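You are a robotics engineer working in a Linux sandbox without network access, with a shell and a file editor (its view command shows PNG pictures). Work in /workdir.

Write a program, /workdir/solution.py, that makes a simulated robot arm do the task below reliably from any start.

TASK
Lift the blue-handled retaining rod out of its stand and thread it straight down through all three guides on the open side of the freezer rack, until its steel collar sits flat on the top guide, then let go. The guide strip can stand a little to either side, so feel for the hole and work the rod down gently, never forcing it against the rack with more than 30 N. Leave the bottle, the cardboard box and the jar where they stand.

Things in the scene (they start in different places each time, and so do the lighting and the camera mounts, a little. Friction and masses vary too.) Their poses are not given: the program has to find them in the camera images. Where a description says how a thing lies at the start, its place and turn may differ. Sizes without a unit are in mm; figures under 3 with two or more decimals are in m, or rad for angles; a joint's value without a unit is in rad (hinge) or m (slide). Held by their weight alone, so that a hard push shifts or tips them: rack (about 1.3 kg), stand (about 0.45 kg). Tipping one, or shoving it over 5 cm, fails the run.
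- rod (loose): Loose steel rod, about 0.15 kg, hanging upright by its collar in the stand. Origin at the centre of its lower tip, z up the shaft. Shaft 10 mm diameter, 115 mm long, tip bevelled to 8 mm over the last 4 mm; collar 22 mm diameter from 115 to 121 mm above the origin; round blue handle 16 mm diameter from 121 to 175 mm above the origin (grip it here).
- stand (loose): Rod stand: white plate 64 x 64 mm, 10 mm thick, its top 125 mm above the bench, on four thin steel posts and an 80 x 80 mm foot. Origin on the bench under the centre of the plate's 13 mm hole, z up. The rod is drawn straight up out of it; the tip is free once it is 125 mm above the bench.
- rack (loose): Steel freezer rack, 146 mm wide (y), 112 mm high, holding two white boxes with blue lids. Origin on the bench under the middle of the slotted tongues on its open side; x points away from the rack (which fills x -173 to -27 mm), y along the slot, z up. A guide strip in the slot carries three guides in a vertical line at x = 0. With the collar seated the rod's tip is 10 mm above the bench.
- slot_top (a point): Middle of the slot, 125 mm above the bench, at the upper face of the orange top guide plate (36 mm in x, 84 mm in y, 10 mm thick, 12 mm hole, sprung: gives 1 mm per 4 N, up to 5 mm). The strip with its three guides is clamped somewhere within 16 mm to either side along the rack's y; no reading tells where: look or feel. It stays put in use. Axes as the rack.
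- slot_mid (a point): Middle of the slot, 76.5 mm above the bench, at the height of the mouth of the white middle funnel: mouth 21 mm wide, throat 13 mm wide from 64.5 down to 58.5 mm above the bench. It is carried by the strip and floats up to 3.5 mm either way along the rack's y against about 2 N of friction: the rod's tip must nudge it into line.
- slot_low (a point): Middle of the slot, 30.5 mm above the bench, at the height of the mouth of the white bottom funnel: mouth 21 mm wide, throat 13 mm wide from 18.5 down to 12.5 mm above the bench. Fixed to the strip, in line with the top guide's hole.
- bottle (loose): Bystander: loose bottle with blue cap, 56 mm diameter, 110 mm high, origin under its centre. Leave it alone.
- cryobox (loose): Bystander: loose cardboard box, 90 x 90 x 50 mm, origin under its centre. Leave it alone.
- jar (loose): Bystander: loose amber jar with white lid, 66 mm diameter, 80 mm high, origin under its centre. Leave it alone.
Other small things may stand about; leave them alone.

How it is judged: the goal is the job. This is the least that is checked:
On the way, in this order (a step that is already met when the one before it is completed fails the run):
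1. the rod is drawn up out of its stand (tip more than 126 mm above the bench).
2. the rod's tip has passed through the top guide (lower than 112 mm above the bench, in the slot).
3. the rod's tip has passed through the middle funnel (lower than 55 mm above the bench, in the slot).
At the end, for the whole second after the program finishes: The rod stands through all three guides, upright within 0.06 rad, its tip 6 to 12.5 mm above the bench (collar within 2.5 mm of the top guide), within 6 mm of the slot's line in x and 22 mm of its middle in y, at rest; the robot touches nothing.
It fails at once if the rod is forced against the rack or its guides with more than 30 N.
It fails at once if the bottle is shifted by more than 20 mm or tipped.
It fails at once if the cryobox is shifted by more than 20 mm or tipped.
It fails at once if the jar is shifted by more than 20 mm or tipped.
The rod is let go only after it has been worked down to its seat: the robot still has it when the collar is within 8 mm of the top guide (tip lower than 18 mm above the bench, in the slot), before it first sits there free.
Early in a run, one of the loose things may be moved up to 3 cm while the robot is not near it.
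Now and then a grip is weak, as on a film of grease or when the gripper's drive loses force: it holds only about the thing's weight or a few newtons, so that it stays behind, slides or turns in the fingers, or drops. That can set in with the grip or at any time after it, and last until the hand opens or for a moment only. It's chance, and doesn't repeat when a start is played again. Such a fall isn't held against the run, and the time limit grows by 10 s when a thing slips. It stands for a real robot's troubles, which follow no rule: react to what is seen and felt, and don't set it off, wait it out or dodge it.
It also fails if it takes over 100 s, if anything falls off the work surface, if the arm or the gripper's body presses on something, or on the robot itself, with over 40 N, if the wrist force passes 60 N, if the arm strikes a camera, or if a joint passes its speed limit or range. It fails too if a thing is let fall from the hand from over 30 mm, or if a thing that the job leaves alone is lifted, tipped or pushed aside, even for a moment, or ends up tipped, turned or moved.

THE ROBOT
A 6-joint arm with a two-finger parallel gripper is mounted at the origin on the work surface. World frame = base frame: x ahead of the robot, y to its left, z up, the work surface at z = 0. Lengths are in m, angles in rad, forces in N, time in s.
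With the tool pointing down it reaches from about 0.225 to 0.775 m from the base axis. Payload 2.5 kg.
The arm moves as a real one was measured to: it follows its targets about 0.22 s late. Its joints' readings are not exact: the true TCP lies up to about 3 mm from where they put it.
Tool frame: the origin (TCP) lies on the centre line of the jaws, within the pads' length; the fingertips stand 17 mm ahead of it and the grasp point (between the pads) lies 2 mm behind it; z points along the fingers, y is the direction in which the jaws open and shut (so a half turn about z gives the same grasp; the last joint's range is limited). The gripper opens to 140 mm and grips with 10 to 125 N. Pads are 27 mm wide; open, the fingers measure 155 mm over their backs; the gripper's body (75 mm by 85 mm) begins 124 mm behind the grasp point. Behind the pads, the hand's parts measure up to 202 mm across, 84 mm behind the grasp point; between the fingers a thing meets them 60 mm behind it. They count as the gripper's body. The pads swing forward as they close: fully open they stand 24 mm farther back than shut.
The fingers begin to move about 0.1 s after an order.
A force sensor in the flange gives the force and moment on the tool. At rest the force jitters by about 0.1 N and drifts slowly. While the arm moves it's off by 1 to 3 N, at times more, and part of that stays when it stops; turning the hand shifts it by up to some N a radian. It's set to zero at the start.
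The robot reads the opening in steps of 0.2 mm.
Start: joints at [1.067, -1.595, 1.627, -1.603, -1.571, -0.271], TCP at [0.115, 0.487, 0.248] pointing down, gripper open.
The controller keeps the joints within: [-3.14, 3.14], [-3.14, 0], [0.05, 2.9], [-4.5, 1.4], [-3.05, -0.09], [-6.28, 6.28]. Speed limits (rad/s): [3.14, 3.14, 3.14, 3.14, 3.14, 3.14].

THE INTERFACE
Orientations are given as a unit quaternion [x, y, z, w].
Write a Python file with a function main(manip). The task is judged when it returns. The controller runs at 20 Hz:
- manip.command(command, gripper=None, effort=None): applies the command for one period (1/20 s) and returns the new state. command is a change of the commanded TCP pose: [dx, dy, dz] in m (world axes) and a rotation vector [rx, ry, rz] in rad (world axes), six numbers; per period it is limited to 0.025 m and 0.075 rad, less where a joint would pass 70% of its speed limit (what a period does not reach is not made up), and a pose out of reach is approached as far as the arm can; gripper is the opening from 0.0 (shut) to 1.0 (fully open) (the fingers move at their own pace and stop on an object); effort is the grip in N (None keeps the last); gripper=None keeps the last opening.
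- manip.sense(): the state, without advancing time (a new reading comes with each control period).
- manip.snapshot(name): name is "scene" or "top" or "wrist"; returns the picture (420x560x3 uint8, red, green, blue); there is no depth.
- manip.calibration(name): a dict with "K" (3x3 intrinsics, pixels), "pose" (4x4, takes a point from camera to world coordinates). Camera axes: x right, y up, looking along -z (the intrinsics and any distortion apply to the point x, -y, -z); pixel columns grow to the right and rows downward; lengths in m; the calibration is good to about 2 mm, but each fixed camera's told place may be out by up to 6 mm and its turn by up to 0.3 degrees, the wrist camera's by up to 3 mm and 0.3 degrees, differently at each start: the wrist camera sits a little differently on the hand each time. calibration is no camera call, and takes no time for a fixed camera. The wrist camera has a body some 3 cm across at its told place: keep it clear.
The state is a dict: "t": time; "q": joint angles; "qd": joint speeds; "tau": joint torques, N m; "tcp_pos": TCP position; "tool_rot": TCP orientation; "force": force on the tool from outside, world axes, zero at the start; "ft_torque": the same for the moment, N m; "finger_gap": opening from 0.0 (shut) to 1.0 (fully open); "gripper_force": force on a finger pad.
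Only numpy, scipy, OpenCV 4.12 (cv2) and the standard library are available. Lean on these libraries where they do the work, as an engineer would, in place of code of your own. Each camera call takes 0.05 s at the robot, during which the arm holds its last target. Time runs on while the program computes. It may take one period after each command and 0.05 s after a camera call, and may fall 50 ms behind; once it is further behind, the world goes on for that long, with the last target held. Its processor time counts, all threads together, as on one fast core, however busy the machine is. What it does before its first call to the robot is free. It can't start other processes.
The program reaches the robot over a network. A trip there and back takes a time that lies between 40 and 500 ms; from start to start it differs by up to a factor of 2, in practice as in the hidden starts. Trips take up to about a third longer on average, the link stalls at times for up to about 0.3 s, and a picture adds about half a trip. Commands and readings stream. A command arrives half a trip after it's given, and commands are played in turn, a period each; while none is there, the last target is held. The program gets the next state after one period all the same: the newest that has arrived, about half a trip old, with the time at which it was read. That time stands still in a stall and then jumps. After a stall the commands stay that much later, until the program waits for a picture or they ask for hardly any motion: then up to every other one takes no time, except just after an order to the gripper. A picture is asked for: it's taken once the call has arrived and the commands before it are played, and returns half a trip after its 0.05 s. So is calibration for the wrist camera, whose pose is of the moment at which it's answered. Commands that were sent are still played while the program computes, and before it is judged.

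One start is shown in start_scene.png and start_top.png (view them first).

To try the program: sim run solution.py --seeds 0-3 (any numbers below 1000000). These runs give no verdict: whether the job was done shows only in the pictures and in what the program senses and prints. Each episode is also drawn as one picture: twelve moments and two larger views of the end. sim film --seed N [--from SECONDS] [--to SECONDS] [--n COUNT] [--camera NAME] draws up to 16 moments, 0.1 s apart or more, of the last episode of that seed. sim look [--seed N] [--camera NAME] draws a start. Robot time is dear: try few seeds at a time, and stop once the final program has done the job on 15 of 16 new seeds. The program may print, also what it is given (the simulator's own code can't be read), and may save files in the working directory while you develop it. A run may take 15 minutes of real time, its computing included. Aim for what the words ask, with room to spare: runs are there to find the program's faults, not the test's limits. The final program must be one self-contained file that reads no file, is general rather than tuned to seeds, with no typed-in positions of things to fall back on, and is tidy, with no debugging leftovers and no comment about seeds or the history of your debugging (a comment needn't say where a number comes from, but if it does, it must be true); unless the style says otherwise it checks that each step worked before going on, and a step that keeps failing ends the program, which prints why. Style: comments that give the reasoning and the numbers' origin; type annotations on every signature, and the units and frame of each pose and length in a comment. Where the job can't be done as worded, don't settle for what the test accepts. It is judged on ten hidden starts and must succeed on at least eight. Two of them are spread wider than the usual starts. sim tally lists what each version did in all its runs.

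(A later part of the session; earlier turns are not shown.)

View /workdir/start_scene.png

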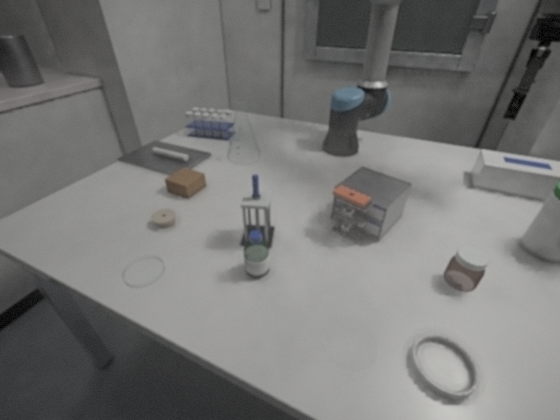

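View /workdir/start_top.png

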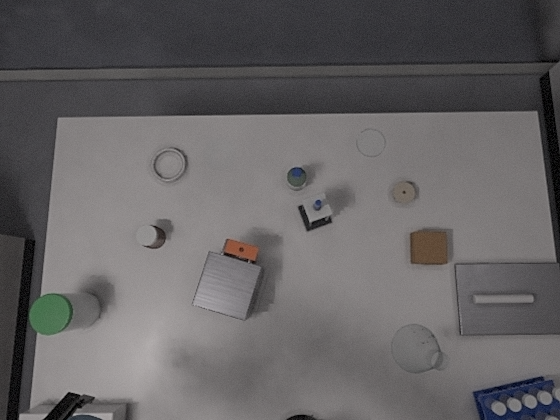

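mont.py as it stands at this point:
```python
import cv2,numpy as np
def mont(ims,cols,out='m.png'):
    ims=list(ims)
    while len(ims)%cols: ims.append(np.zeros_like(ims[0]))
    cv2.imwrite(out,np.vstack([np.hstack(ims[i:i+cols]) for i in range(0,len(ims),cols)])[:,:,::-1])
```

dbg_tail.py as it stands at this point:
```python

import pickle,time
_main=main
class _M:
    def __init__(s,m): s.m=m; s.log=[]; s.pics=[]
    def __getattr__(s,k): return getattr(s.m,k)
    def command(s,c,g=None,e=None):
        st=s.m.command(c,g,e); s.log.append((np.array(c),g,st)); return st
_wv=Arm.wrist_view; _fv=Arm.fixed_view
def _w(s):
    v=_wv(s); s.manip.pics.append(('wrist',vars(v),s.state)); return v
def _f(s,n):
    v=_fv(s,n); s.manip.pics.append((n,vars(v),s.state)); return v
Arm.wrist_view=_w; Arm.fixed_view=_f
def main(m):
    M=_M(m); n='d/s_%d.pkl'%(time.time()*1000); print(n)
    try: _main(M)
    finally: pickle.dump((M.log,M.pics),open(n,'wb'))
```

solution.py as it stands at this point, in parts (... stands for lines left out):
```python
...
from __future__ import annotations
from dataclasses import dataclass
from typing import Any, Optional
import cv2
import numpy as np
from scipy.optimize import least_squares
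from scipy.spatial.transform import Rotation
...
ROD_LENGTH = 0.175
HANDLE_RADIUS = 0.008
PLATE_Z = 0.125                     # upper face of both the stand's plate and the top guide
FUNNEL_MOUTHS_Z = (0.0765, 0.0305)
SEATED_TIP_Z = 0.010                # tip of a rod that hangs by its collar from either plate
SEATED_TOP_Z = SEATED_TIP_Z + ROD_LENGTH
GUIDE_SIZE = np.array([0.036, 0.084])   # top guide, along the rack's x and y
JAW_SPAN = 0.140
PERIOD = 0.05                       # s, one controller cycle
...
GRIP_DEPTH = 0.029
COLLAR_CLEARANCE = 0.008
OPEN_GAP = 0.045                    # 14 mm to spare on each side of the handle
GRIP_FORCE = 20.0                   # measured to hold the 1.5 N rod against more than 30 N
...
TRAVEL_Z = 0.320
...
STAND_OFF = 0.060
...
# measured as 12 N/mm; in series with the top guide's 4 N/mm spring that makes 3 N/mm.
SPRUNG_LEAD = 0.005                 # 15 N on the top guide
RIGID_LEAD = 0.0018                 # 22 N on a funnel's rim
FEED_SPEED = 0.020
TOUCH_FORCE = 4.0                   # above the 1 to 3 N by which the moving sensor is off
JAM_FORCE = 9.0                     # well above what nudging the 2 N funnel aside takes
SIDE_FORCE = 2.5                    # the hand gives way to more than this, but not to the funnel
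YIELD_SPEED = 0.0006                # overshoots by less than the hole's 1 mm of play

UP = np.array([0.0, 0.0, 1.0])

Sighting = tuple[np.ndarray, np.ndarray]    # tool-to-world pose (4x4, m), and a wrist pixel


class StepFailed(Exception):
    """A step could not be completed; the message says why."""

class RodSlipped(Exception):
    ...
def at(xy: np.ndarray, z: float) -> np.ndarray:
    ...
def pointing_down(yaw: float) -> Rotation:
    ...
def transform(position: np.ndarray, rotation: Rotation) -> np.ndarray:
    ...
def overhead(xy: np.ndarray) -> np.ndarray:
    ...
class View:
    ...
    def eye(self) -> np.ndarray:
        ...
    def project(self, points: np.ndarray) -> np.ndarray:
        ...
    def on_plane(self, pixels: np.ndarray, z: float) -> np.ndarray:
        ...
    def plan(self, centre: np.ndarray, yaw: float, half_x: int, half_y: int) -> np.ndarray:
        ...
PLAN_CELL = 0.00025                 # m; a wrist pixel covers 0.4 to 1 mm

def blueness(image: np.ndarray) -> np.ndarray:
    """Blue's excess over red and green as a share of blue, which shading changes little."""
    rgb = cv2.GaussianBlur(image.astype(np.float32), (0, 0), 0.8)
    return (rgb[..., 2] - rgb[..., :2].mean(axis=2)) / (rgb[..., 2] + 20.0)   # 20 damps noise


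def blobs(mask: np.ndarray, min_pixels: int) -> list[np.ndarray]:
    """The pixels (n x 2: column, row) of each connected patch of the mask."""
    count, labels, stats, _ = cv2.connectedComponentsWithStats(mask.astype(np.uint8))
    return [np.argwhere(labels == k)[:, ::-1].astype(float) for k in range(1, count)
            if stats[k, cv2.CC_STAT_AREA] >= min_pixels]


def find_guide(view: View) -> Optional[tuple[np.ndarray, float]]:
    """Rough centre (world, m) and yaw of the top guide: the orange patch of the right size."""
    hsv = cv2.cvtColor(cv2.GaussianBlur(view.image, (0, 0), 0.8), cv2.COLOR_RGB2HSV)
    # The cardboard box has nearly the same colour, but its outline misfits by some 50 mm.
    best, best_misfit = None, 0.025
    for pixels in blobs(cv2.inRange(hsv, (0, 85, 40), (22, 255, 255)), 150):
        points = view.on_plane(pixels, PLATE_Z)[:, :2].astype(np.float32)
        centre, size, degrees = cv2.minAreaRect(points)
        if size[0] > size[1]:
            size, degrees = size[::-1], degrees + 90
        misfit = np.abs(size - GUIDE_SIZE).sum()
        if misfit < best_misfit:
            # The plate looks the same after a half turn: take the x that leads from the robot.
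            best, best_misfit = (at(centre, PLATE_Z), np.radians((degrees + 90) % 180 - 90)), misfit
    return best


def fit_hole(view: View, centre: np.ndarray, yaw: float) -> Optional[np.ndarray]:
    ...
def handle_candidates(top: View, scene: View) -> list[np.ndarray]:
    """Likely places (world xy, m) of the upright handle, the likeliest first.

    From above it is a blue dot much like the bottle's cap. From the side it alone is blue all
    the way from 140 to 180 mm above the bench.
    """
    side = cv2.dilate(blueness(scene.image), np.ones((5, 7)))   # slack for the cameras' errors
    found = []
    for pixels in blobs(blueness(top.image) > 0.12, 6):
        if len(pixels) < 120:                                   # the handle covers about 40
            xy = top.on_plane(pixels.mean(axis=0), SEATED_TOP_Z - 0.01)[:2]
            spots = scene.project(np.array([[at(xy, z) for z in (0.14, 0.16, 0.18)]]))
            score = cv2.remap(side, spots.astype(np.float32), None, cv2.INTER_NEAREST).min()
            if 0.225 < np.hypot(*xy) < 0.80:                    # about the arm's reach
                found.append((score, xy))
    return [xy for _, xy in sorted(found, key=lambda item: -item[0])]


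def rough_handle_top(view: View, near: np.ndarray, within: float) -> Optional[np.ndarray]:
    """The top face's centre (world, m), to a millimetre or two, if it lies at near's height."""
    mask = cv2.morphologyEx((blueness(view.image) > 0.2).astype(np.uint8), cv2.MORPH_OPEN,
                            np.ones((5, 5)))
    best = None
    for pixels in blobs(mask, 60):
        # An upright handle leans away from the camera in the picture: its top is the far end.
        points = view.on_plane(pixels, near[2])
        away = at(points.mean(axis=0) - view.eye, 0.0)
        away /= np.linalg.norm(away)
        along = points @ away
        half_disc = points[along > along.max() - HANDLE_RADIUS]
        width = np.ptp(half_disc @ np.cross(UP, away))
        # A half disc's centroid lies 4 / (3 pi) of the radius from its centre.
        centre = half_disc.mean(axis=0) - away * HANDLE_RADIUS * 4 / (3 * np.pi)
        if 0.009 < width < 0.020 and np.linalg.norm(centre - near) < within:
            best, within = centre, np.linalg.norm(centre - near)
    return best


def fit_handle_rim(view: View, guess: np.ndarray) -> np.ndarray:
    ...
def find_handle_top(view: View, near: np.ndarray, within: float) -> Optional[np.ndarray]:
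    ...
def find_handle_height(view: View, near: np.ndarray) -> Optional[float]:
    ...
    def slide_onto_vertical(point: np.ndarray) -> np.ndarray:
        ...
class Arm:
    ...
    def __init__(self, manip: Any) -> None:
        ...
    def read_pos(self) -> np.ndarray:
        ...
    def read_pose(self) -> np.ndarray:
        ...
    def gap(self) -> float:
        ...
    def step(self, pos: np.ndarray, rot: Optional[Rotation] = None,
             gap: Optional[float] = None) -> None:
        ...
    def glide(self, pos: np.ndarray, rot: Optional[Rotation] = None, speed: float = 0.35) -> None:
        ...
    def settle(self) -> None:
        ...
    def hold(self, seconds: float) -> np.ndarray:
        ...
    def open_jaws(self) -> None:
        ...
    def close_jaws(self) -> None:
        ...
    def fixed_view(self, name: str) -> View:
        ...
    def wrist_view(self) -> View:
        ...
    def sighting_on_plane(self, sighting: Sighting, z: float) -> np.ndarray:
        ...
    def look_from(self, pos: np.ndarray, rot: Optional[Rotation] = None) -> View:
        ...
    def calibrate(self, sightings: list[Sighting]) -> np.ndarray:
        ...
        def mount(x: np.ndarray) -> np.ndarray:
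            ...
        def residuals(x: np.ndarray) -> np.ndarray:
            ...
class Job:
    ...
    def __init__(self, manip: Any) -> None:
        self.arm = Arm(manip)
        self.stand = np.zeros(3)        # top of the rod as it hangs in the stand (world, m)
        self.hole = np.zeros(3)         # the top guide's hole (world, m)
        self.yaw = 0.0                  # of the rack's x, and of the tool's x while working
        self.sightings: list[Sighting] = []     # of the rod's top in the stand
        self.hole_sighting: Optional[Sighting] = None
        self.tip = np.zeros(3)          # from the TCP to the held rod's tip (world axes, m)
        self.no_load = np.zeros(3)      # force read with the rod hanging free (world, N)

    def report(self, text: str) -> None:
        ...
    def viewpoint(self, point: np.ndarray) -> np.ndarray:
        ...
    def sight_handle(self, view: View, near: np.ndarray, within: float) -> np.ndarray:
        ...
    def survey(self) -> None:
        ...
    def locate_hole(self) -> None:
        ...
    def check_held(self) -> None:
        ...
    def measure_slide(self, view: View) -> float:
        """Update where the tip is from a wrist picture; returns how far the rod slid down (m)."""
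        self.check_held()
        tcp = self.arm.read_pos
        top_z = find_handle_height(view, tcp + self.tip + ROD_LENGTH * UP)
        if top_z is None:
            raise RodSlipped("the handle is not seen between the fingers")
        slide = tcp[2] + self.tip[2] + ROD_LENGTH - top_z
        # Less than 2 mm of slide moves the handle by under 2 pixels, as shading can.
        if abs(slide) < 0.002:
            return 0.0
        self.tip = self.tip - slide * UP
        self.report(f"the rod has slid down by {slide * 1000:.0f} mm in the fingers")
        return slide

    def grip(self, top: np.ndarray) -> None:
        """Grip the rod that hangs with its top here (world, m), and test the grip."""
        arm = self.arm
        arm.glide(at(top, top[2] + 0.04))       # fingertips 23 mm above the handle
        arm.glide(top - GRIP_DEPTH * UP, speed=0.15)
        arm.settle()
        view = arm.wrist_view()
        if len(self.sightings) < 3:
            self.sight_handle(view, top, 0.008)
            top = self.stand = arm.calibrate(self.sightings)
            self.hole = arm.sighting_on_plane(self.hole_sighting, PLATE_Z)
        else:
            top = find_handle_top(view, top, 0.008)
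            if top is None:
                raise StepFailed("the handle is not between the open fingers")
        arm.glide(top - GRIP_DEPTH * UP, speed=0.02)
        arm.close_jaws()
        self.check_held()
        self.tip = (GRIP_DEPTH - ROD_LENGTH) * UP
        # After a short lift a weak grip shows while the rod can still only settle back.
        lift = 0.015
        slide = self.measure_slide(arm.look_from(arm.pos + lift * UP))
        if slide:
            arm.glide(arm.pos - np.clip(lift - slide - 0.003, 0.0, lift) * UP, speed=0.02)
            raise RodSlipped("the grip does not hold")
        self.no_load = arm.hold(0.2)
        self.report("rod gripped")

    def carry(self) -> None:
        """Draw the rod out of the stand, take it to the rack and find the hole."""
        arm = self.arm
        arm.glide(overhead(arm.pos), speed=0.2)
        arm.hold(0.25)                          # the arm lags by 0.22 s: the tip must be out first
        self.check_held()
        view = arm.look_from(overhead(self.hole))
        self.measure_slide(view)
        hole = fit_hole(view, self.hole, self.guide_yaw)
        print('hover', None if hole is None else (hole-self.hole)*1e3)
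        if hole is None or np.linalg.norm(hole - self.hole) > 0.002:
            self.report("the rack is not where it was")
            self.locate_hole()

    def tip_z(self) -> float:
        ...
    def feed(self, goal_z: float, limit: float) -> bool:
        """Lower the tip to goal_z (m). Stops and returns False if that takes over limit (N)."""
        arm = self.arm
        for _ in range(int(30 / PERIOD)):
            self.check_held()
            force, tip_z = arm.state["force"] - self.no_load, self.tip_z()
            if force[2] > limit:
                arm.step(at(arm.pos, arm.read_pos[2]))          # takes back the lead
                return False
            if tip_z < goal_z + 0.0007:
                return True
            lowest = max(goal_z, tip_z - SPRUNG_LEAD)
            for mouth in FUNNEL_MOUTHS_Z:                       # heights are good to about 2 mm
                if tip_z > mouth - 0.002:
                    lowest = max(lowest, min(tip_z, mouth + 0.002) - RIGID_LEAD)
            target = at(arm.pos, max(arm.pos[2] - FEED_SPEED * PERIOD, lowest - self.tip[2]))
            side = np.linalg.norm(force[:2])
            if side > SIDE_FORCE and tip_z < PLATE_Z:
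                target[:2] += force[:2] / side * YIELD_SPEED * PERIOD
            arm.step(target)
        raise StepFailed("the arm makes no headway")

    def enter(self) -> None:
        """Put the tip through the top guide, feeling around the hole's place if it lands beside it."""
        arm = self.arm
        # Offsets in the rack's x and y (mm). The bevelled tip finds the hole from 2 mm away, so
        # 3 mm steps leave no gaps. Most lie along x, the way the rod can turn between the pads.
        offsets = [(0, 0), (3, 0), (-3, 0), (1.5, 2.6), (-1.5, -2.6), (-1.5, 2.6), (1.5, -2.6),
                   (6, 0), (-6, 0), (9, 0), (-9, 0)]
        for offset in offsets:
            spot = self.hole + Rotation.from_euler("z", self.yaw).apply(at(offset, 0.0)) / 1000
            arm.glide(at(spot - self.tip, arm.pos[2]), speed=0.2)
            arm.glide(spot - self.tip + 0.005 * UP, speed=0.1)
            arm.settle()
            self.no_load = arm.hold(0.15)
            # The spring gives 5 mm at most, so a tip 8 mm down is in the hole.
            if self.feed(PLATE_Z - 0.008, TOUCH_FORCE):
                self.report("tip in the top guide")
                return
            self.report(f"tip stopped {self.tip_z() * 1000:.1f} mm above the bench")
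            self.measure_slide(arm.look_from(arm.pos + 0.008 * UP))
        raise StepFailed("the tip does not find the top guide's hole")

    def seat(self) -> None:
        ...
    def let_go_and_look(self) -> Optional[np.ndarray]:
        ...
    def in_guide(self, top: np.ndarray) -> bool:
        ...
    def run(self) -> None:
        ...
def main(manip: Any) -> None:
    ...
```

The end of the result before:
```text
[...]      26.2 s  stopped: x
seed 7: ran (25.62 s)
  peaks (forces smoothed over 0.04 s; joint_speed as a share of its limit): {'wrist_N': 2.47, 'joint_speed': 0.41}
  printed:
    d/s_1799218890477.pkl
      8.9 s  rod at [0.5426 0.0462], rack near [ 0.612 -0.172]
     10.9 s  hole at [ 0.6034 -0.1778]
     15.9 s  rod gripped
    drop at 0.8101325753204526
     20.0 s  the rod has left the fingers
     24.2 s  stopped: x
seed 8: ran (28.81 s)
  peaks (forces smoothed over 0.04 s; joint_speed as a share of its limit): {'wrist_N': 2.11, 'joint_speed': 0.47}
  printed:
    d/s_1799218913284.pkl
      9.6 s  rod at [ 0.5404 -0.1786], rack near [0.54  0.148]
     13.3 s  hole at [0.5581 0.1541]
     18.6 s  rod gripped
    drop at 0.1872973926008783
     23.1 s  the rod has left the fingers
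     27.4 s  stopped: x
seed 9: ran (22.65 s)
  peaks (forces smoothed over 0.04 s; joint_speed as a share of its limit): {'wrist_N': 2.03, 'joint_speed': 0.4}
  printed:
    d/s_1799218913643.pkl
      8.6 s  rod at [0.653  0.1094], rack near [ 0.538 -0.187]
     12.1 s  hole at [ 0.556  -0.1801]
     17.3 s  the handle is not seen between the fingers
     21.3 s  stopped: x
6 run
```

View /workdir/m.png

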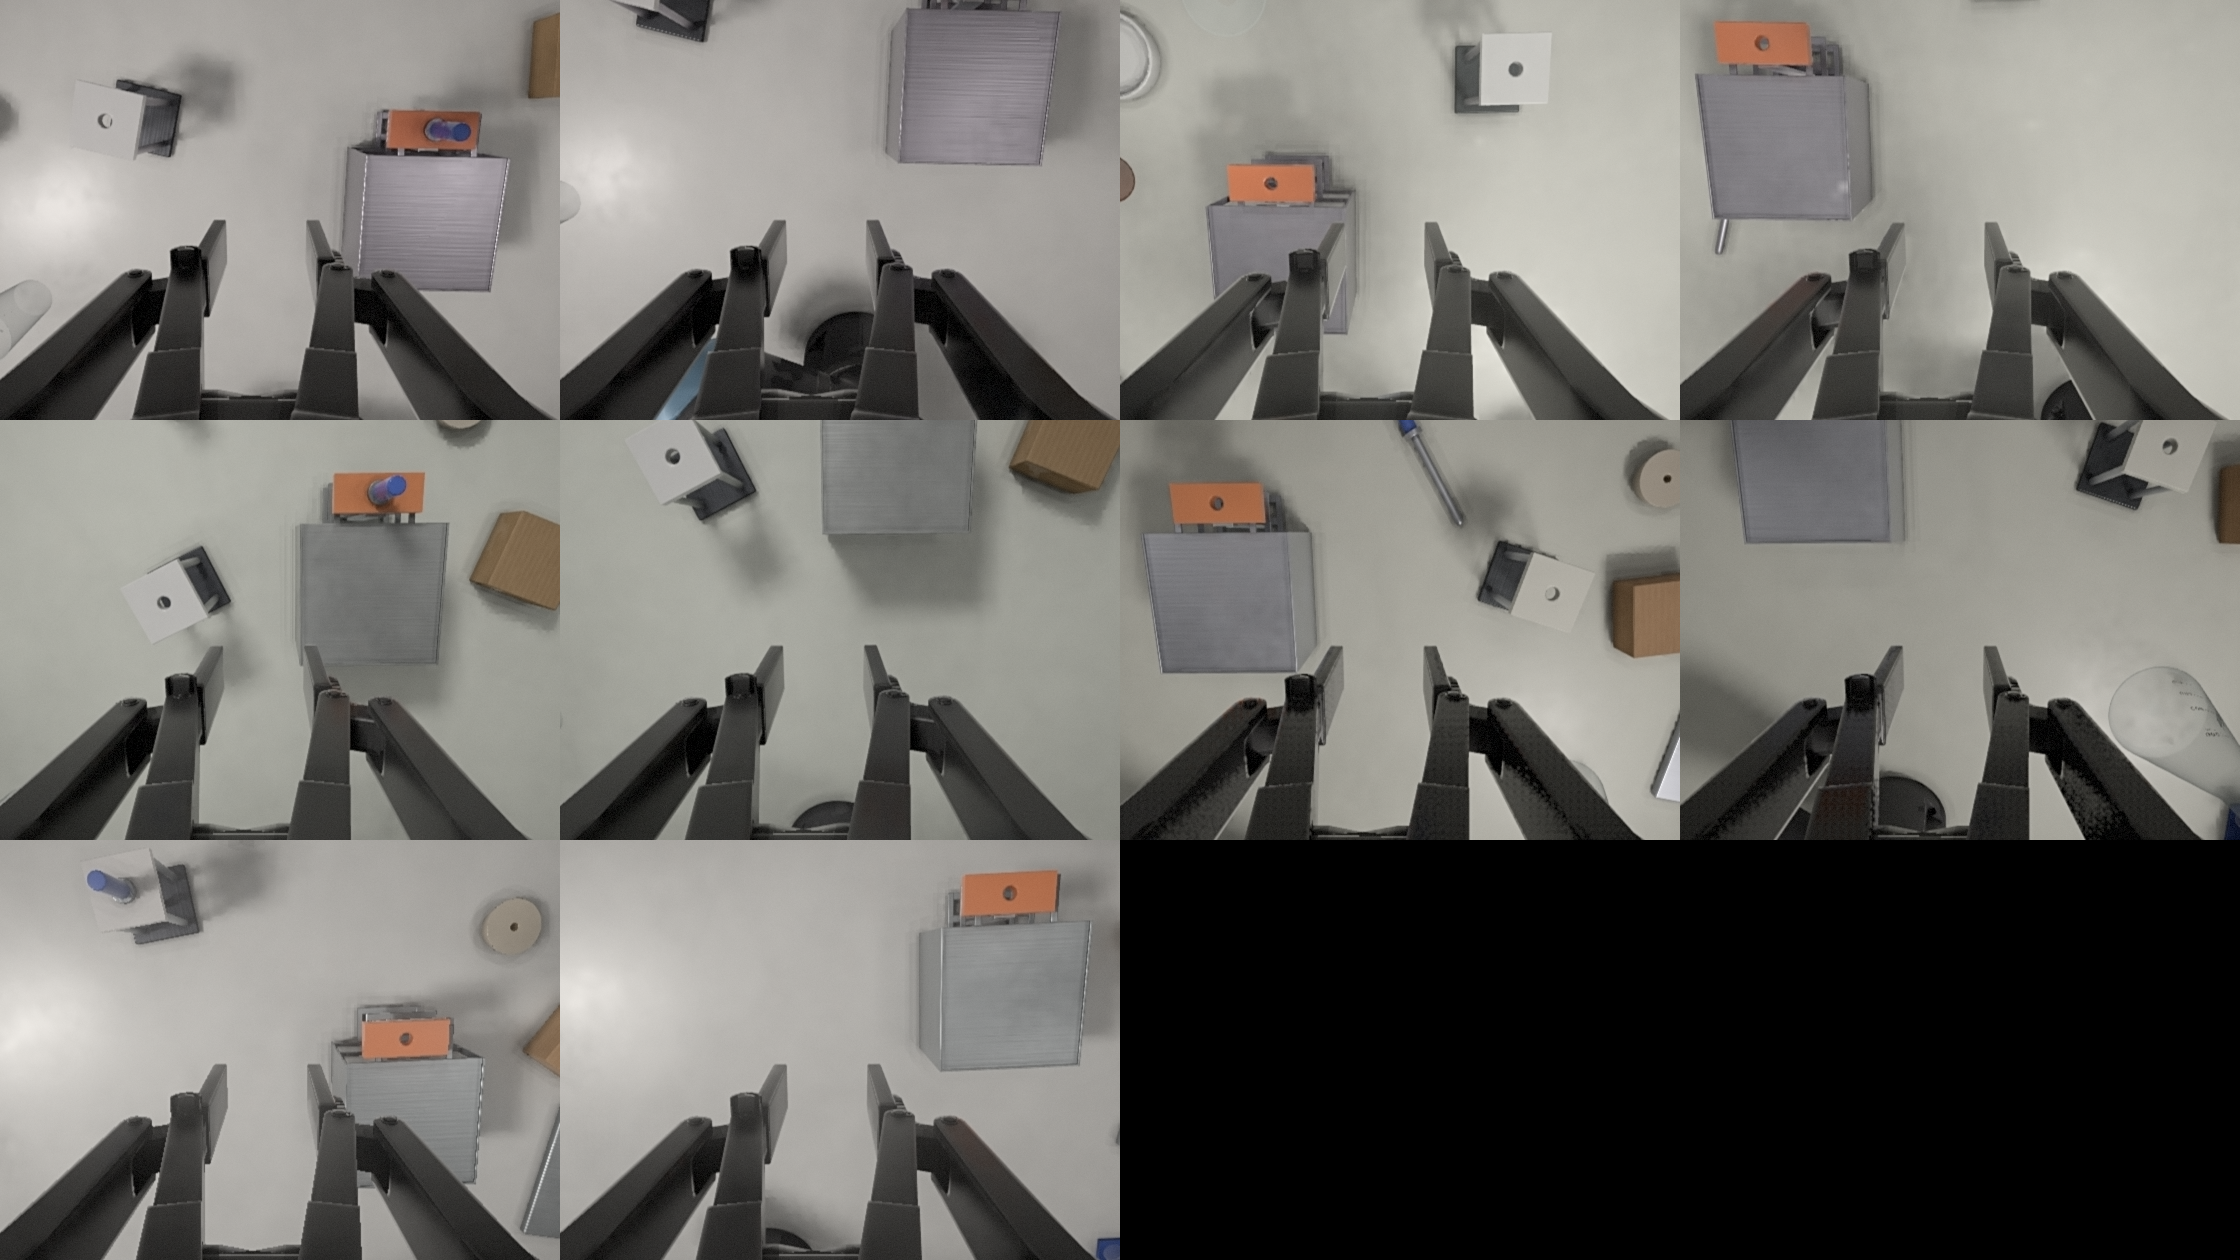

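```bash
cd /workdir; python3 -c "
from mont import *
from solution import *
import pickle,glob
ims=[];ms=[]
for f in sorted(glob.glob('d/s_*')):
  P=pickle.load(open(f,'rb'))[1]; p=[p for p in P if p[2]['finger_gap']<.15][0]; im=p[1]['image']; b=blueness(im)
  c=lambda x:cv2.resize(x[190:300,220:310],None,fx=4,fy=4,interpolation=cv2.INTER_NEAREST)
  ims.append(c(im)); ms.append(c(np.dstack([np.clip(b*400,0,255),(b>.2)*120,(b>.12)*120]).astype(np.uint8)))
mont(ims+ms,5)"
```

View /workdir/m.png

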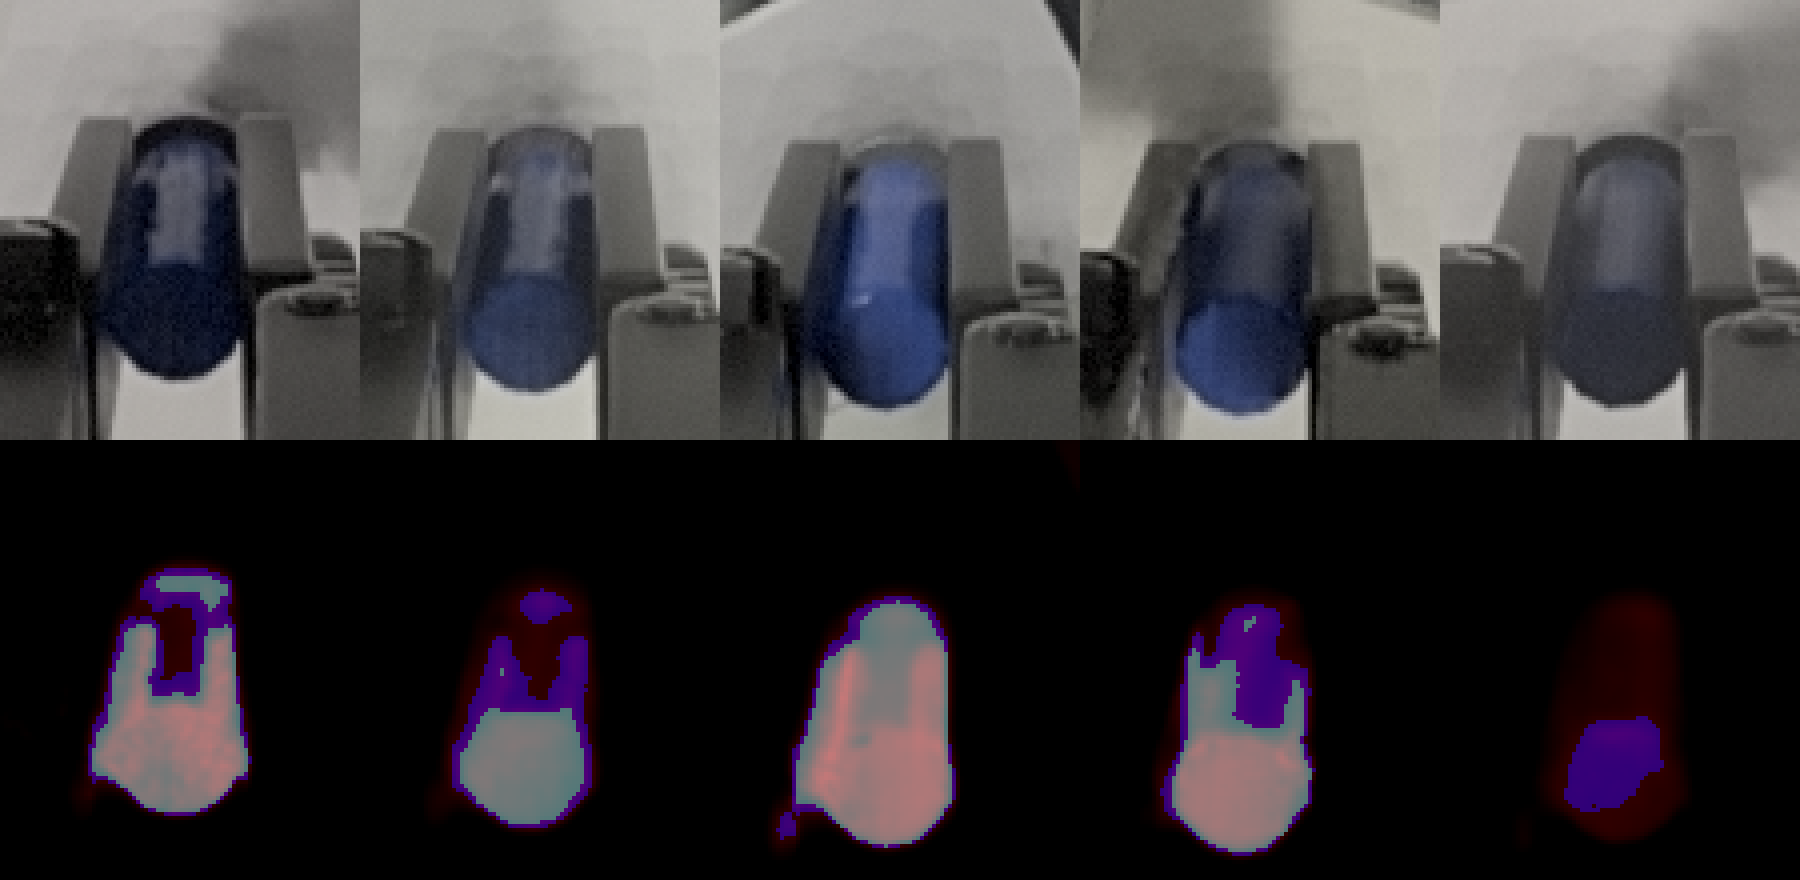

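```bash
cd /workdir; python3 - <<'E'
s=open('solution.py').read()
def rep(a,b):
    global s
    assert s.count(a)==1,a
    s=s.replace(a,b)
def between(a,b,new):
    global s
    i=s.index(a); j=s.index(b,i); s=s[:i]+new+s[j:]
rep('''def blobs(''','''def blue_mask(image: np.ndarray, window: int) -> np.ndarray:
    """Where the picture is at least half as blue as the bluest spot in a window (pixels) around.

    Glare can wash the handle's blueness out from 0.5 to 0.13, so no fixed threshold would do.
    """
    blue = blueness(image)
    peak = cv2.dilate(blue, np.ones((window, window)))
    return ((blue > peak / 2) & (peak > 0.1)).astype(np.uint8)


def blobs(''')
rep("blobs(blueness(top.image) > 0.12, 6)","blobs(blue_mask(top.image, 11), 6)")
between("    mask = cv2.morphologyEx((blueness","    best = None","    mask = cv2.morphologyEx(blue_mask(view.image, 61), cv2.MORPH_OPEN, np.ones((5, 5)))\n")
rep("        if 0.009 < width < 0.020 and","        # The bottle's cap comes out about 25 mm wide.\n        if 0.009 < width < 0.022 and")
rep('''    for pixels in blobs(cv2.inRange(hsv, (0, 85, 40), (22, 255, 255)), 150):
''','''    # The plate's saturation is about 130, less in glare: the outline that fits best decides.
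    masks = [cv2.inRange(hsv, (0, saturation, 40), (22, 255, 255)) for saturation in (60, 85)]
    for pixels in (pixels for mask in masks for pixels in blobs(mask, 150)):
''')
rep('''        if top_z is None:
            raise RodSlipped("the handle is not seen between the fingers")
''','''        if top_z is None:                       # the fingers still hold it, so go on by feel
            self.report("the handle is not seen between the fingers")
            return 0.0
''')
rep("        print('hover', None if hole is None else (hole-self.hole)*1e3)\n","        print('hover', None if hole is None else ((hole-self.hole)*1e3).round(2))\n")
rep('''        self.yaw = 0.0                  # of the rack's x, and of the tool's x while working
''','''        self.guide_yaw = 0.0            # of the rack's x (world)
        self.yaw = 0.0                  # of the tool's x while working (world)
''')
between("    def enter(self)","def main(",'''    def aim(self, offset: tuple[float, float]) -> None:
        """Bring the tip to 5 mm above the hole, shifted by offset (rack's x and y, mm)."""
        arm = self.arm
        shift = Rotation.from_euler("z", self.guide_yaw).apply([offset[0], offset[1], 0.0]) / 1000
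        tcp = self.hole + shift + 0.005 * UP - self.tip
        arm.glide(at(arm.pos, max(arm.pos[2], tcp[2])), speed=0.05)
        arm.glide(at(tcp, arm.pos[2]), speed=0.2)
        arm.glide(tcp, speed=0.1)
        arm.settle()
        self.no_load = arm.hold(0.15)

    def work_down(self) -> None:
        """Feed the rod down until something stops it, then see where its tip is."""
        # Light contact stops it at the top guide and at the seat; the funnels need a firmer push.
        # The last goal allows for a rod that slides up until the fingertips meet its collar.
        stages = [(THROUGH_TOP_Z, TOUCH_FORCE), (SEATED_TIP_Z + 0.005, JAM_FORCE),
                  (SEATED_TIP_Z - COLLAR_CLEARANCE - 0.004, TOUCH_FORCE)]
        for goal_z, limit in stages:
            if self.tip_z() > goal_z and not self.feed(goal_z, limit):
                break
        self.arm.hold(0.3)
        self.measure_slide(self.arm.wrist_view())

    def thread(self, from_above: bool) -> None:
        """Work the rod through the guides until its collar presses on the top one."""
        arm = self.arm
        offsets = list(SEARCH_OFFSETS)
        catches = 0
        if from_above:
            self.aim(offsets.pop(0))
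        while True:
            self.work_down()
            tip_z = self.tip_z()
            # The lowest place where the tip could catch is the bottom throat, 8.5 mm higher.
            if tip_z < SEATED_TIP_Z + 0.004:
                self.report(f"collar seated, tip {tip_z * 1000:.1f} mm above the bench")
                return
            self.report(f"tip stopped {tip_z * 1000:.1f} mm above the bench")
            if tip_z > THROUGH_TOP_Z:
                if not offsets:
                    raise StepFailed("the tip does not find the top guide's hole")
                self.aim(offsets.pop(0))
            else:
                catches += 1
                if catches > 4:
                    raise StepFailed("the rod keeps catching in the guides")
                # Backing off frees the tip, and the hand has yielded a little to the side force.
                arm.glide(arm.pos + 0.004 * UP, speed=0.02)
                arm.settle()

    def let_go_and_look(self) -> np.ndarray:
        """Open, rise, and find the rod's top (world, m) over the guides or the stand."""
        arm = self.arm
        arm.open_jaws()
        arm.glide(overhead(arm.pos), speed=0.2)
        places = [at(self.hole, SEATED_TOP_Z), self.stand]
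        for place in sorted(places, key=lambda place: np.linalg.norm(place - arm.pos)):
            for _ in range(2):
                view = arm.look_from(overhead(place))
                top = find_handle_top(view, place, 0.006)
                if top is not None:
                    return top
                # A rod that slipped may have come to rest with its tip in the middle funnel.
                top_z = find_handle_height(view, at(place, FUNNEL_MOUTHS_Z[0] + ROD_LENGTH))
                if top_z is not None:
                    return at(place, top_z)
        raise StepFailed("the rod has fallen: it is neither in the guides nor in its stand")

    def in_guide(self, top: np.ndarray) -> bool:
        """Whether a rod with its top here (world, m) is in the rack rather than the stand."""
        return bool(np.linalg.norm((top - self.hole)[:2]) < np.linalg.norm((top - self.stand)[:2]))

    def run(self) -> None:
        """Do the job, gripping the rod anew whenever it slips."""
        self.survey()
        self.locate_hole()
        top = self.stand
        for _ in range(6):
            seated = False
            try:
                # A rod that slipped into the guides is also gripped, raised and seated by hand.
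                from_stand = not self.in_guide(top)
                self.grip(top)
                if from_stand:
                    self.carry()
                self.thread(from_above=from_stand)
                seated = True
            except RodSlipped as slip:
                self.report(str(slip))
            top = self.let_go_and_look()
            if seated and self.in_guide(top) and top[2] < SEATED_TOP_Z + 0.002:
                self.report(f"done: the rod stands in the guides at {top[:2].round(4)}")
                return
        raise StepFailed("the rod keeps slipping")


''')
rep('''            target = at(arm.pos, max(arm.pos[2] - FEED_SPEED * PERIOD, lowest - self.tip[2]))
''','''            target = arm.pos - np.clip(arm.pos[2] + self.tip[2] - lowest, 0, FEED_SPEED * PERIOD) * UP
''')
rep('''YIELD_SPEED = 0.0006 ''','''THROUGH_TOP_Z = PLATE_Z - 0.008     # the spring gives 5 mm at most: a tip this low is in the hole
YIELD_SPEED = 0.0006 ''')
rep('''UP = np.array([0.0, 0.0, 1.0])
''','''# Where to feel for the hole, from where it was seen (rack's x and y, mm). The bevelled tip finds
# it from 2 mm away, so 3 mm steps leave no gaps. Most lie along x, the way the rod can turn
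# between the pads.
SEARCH_OFFSETS = ((0, 0), (3, 0), (-3, 0), (1.5, 2.6), (-1.5, -2.6), (-1.5, 2.6), (1.5, -2.6),
                  (6, 0), (-6, 0), (9, 0), (-9, 0))

UP = np.array([0.0, 0.0, 1.0])
''')
rep('''        arm.glide(at(top, top[2] + 0.04))       # fingertips 23 mm above the handle
''','''        arm.glide(top + 0.06 * UP)              # fingertips 43 mm above the handle
''')
open('solution.py','w').write(s)
E
sed -i "s/n='d\/s_%d.pkl'%(time.time()\*1000)/n='d\/s_%d_%d.pkl'%(time.time(),np.random.default_rng().integers(1000))/" dbg_tail.py
cat > t3.py <<'E'
from solution import *
import pickle,glob
np.set_printoptions(precision=2,suppress=True)
for f in sorted(glob.glob('d/s_*')):
    P=pickle.load(open(f,'rb'))[1]; top,scene=View(**P[0][1]),View(**P[1][1])
    o=[]
    for n,v,s in P:
        if n=='wrist' and .08<s['finger_gap']<.15:
            z=find_handle_height(View(**v),s['tcp_pos']+.029*UP); o.append(None if z is None else round((z-s['tcp_pos'][2])*1e3-29,1))
    print(f,find_guide(top)[0],np.array(handle_candidates(top,scene)).tolist().__len__(),handle_candidates(top,scene)[0],o)
E
python3 t3.py; mkdir -p old; mv d/s_* old; cat solution.py dbg_tail.py > dbg.py; sim run dbg.py --seeds 9-16 | grep -v drawn; python3 t3.py
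```

```text
d/s_1799218890120.pkl [ 0.47 -0.17  0.12] 2 [0.5  0.15] [np.float64(0.5)]
d/s_1799218890124.pkl [0.57 0.23 0.12] 2 [ 0.63 -0.03] [np.float64(0.8)]
d/s_1799218890477.pkl [ 0.61 -0.17  0.12] 2 [0.54 0.04] [np.float64(0.7)]
d/s_1799218913284.pkl [0.54 0.15 0.12] 2 [ 0.54 -0.18] [np.float64(1.3)]
d/s_1799218913643.pkl [ 0.54 -0.19  0.12] 2 [0.66 0.11] [np.float64(1.0)]
seed 9: ran (38.23 s)
  peaks (forces smoothed over 0.04 s; joint_speed as a share of its limit): {'wrist_N': 9.86, 'joint_speed': 0.4}
  printed:
    d/s_1799219026_202.pkl
      8.6 s  rod at [0.6531 0.1094], rack near [ 0.538 -0.187]
     12.1 s  hole at [ 0.5559 -0.1802]
     17.6 s  rod gripped
    hover [-0.11 -0.32  0.  ]
     34.1 s  collar seated, tip 8.5 mm above the bench
     36.9 s  done: the rod stands in the guides at [ 0.5561 -0.1802]
seed 10: ran (46.64 s)
  peaks (forces smoothed over 0.04 s; joint_speed as a share of its limit): {'wrist_N': 9.17, 'joint_speed': 0.41}
  printed:
    d/s_1799219026_888.pkl
      9.4 s  rod at [ 0.5323 -0.069 ], rack near [0.569 0.075]
     12.4 s  hole at [0.5813 0.0547]
     17.1 s  the rod has slid down by -2 mm in the fingers
     18.3 s  the grip does not hold
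     25.5 s  rod gripped
     28.8 s  the rod has slid down by -2 mm in the fingers
    hover [-0.23 -0.23  0.  ]
     42.6 s  collar seated, tip 11.0 mm above the bench
     45.2 s  done: the rod stands in the guides at [0.5796 0.0543]
seed 11: ran (41.19 s)
  peaks (forces smoothed over 0.04 s; joint_speed as a share of its limit): {'wrist_N': 9.54, 'joint_speed': 0.43}
  printed:
    d/s_1799219026_873.pkl
      9.7 s  rod at [ 0.5026 -0.1947], rack near [0.528 0.049]
     13.3 s  hole at [0.5289 0.0754]
     19.0 s  rod gripped
    hover [-0.19 -0.39  0.  ]
     37.0 s  collar seated, tip 8.7 mm above the bench
     39.8 s  done: the rod stands in the guides at [0.5292 0.075 ]
seed 12: ran (38.29 s)
  peaks (forces smoothed over 0.04 s; joint_speed as a share of its limit): {'wrist_N': 9.04, 'joint_speed': 0.41}
  printed:
    d/s_1799219026_891.pkl
      8.6 s  rod at [0.6042 0.2346], rack near [ 0.487 -0.07 ]
     11.0 s  hole at [ 0.4782 -0.0645]
     16.6 s  rod gripped
    hover [-0.04 -0.2   0.  ]
     34.1 s  collar seated, tip 8.5 mm above the bench
     36.9 s  done: the rod stands in the guides at [ 0.4778 -0.0645]
seed 13: ran (63.07 s)
  peaks (forces smoothed over 0.04 s; joint_speed as a share of its limit): {'wrist_N': 2.07, 'joint_speed': 0.41}
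  printed:
    d/s_1799219063_982.pkl
      8.9 s  rod at [0.6389 0.2136], rack near [ 0.565 -0.183]
     13.2 s  hole at [ 0.557  -0.2129]
     19.4 s  the rod has slid down by 3 mm in the fingers
     20.1 s  the grip does not hold
     27.7 s  the rod has slid down by 14 mm in the fingers
     27.8 s  the grip does not hold
     35.1 s  the rod has slid down by 5 mm in the fingers
     35.7 s  the grip does not hold
     43.0 s  the rod has slid down by 35 mm in the fingers
     43.1 s  the grip does not hold
     50.2 s  the rod has slid down by 3 mm in the fingers
     50.9 s  the grip does not hold
     58.2 s  the rod has slid down by 4 mm in the fingers
     58.9 s  the grip does not hold
     61.6 s  stopped: the rod keeps slipping
seed 14: ran (37.37 s)
  peaks (forces smoothed over 0.04 s; joint_speed as a share of its limit): {'wrist_N': 7.9, 'joint_speed': 0.45}
  printed:
    d/s_1799219063_117.pkl
      8.3 s  rod at [0.586  0.1818], rack near [ 0.683 -0.079]
     11.7 s  hole at [ 0.7075 -0.0883]
     16.9 s  rod gripped
    hover [-0.11 -0.17  0.  ]
     33.3 s  collar seated, tip 8.9 mm above the bench
     36.0 s  done: the rod stands in the guides at [ 0.7077 -0.0884]
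seed 15: ran (42.03 s)
  peaks (forces smoothed over 0.04 s; joint_speed as a share of its limit): {'wrist_N': 9.68, 'joint_speed': 0.4}
  printed:
    d/s_1799219068_645.pkl
     10.2 s  rod at [ 0.6399 -0.2588], rack near [0.576 0.085]
     14.2 s  hole at [0.598  0.1029]
     20.0 s  rod gripped
    hover [-0.44 -0.2   0.  ]
     38.0 s  collar seated, tip 8.5 mm above the bench
     40.6 s  done: the rod stands in the guides at [0.5969 0.1028]
seed 16: ran (39.28 s)
  peaks (forces smoothed over 0.04 s; joint_speed as a share of its limit): {'wrist_N': 9.29, 'joint_speed': 0.4}
  printed:
    d/s_1799219072_997.pkl
      9.1 s  rod at [0.6523 0.1682], rack near [ 0.509 -0.06 ]
     11.4 s  hole at [ 0.5116 -0.0744]
     17.1 s  rod gripped
    hover [-0.22 -0.3   0.  ]
     34.9 s  collar seated, tip 8.6 mm above the bench
     37.7 s  done: the rod stands in the guides at [ 0.5116 -0.0743]
8 run
d/s_1799219026_202.pkl [ 0.54 -0.19  0.12] 2 [0.66 0.11] [np.float64(1.0), np.float64(1.2), np.float64(1.2)]
d/s_1799219026_873.pkl [0.53 0.05 0.12] 2 [ 0.49 -0.19] [np.float64(1.3), np.float64(1.4), np.float64(1.7)]
d/s_1799219026_888.pkl [0.57 0.07 0.12] 2 [ 0.53 -0.07] [np.float64(2.2), np.float64(1.1), np.float64(2.3), np.float64(2.1)]
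d/s_1799219026_891.pkl [ 0.49 -0.07  0.12] 2 [0.6  0.23] [np.float64(0.8), np.float64(0.8), np.float64(1.1)]
d/s_1799219063_117.pkl [ 0.68 -0.08  0.12] 2 [0.58 0.19] [np.float64(-0.3), np.float64(0.3), np.float64(0.8)]
d/s_1799219063_982.pkl [ 0.56 -0.18  0.12] 2 [0.64 0.22] [np.float64(-3.4), np.float64(-14.3), np.float64(-4.8), np.float64(-35.0), np.float64(-3.5), np.float64(-3.5)]
d/s_1799219068_645.pkl [0.58 0.09 0.12] 1 [ 0.64 -0.26] [np.float64(1.2), np.float64(0.7), np.float64(0.9)]
d/s_1799219072_997.pkl [ 0.51 -0.06  0.12] 2 [0.64 0.16] [np.float64(1.1), np.float64(0.9), np.float64(1.1)]
```

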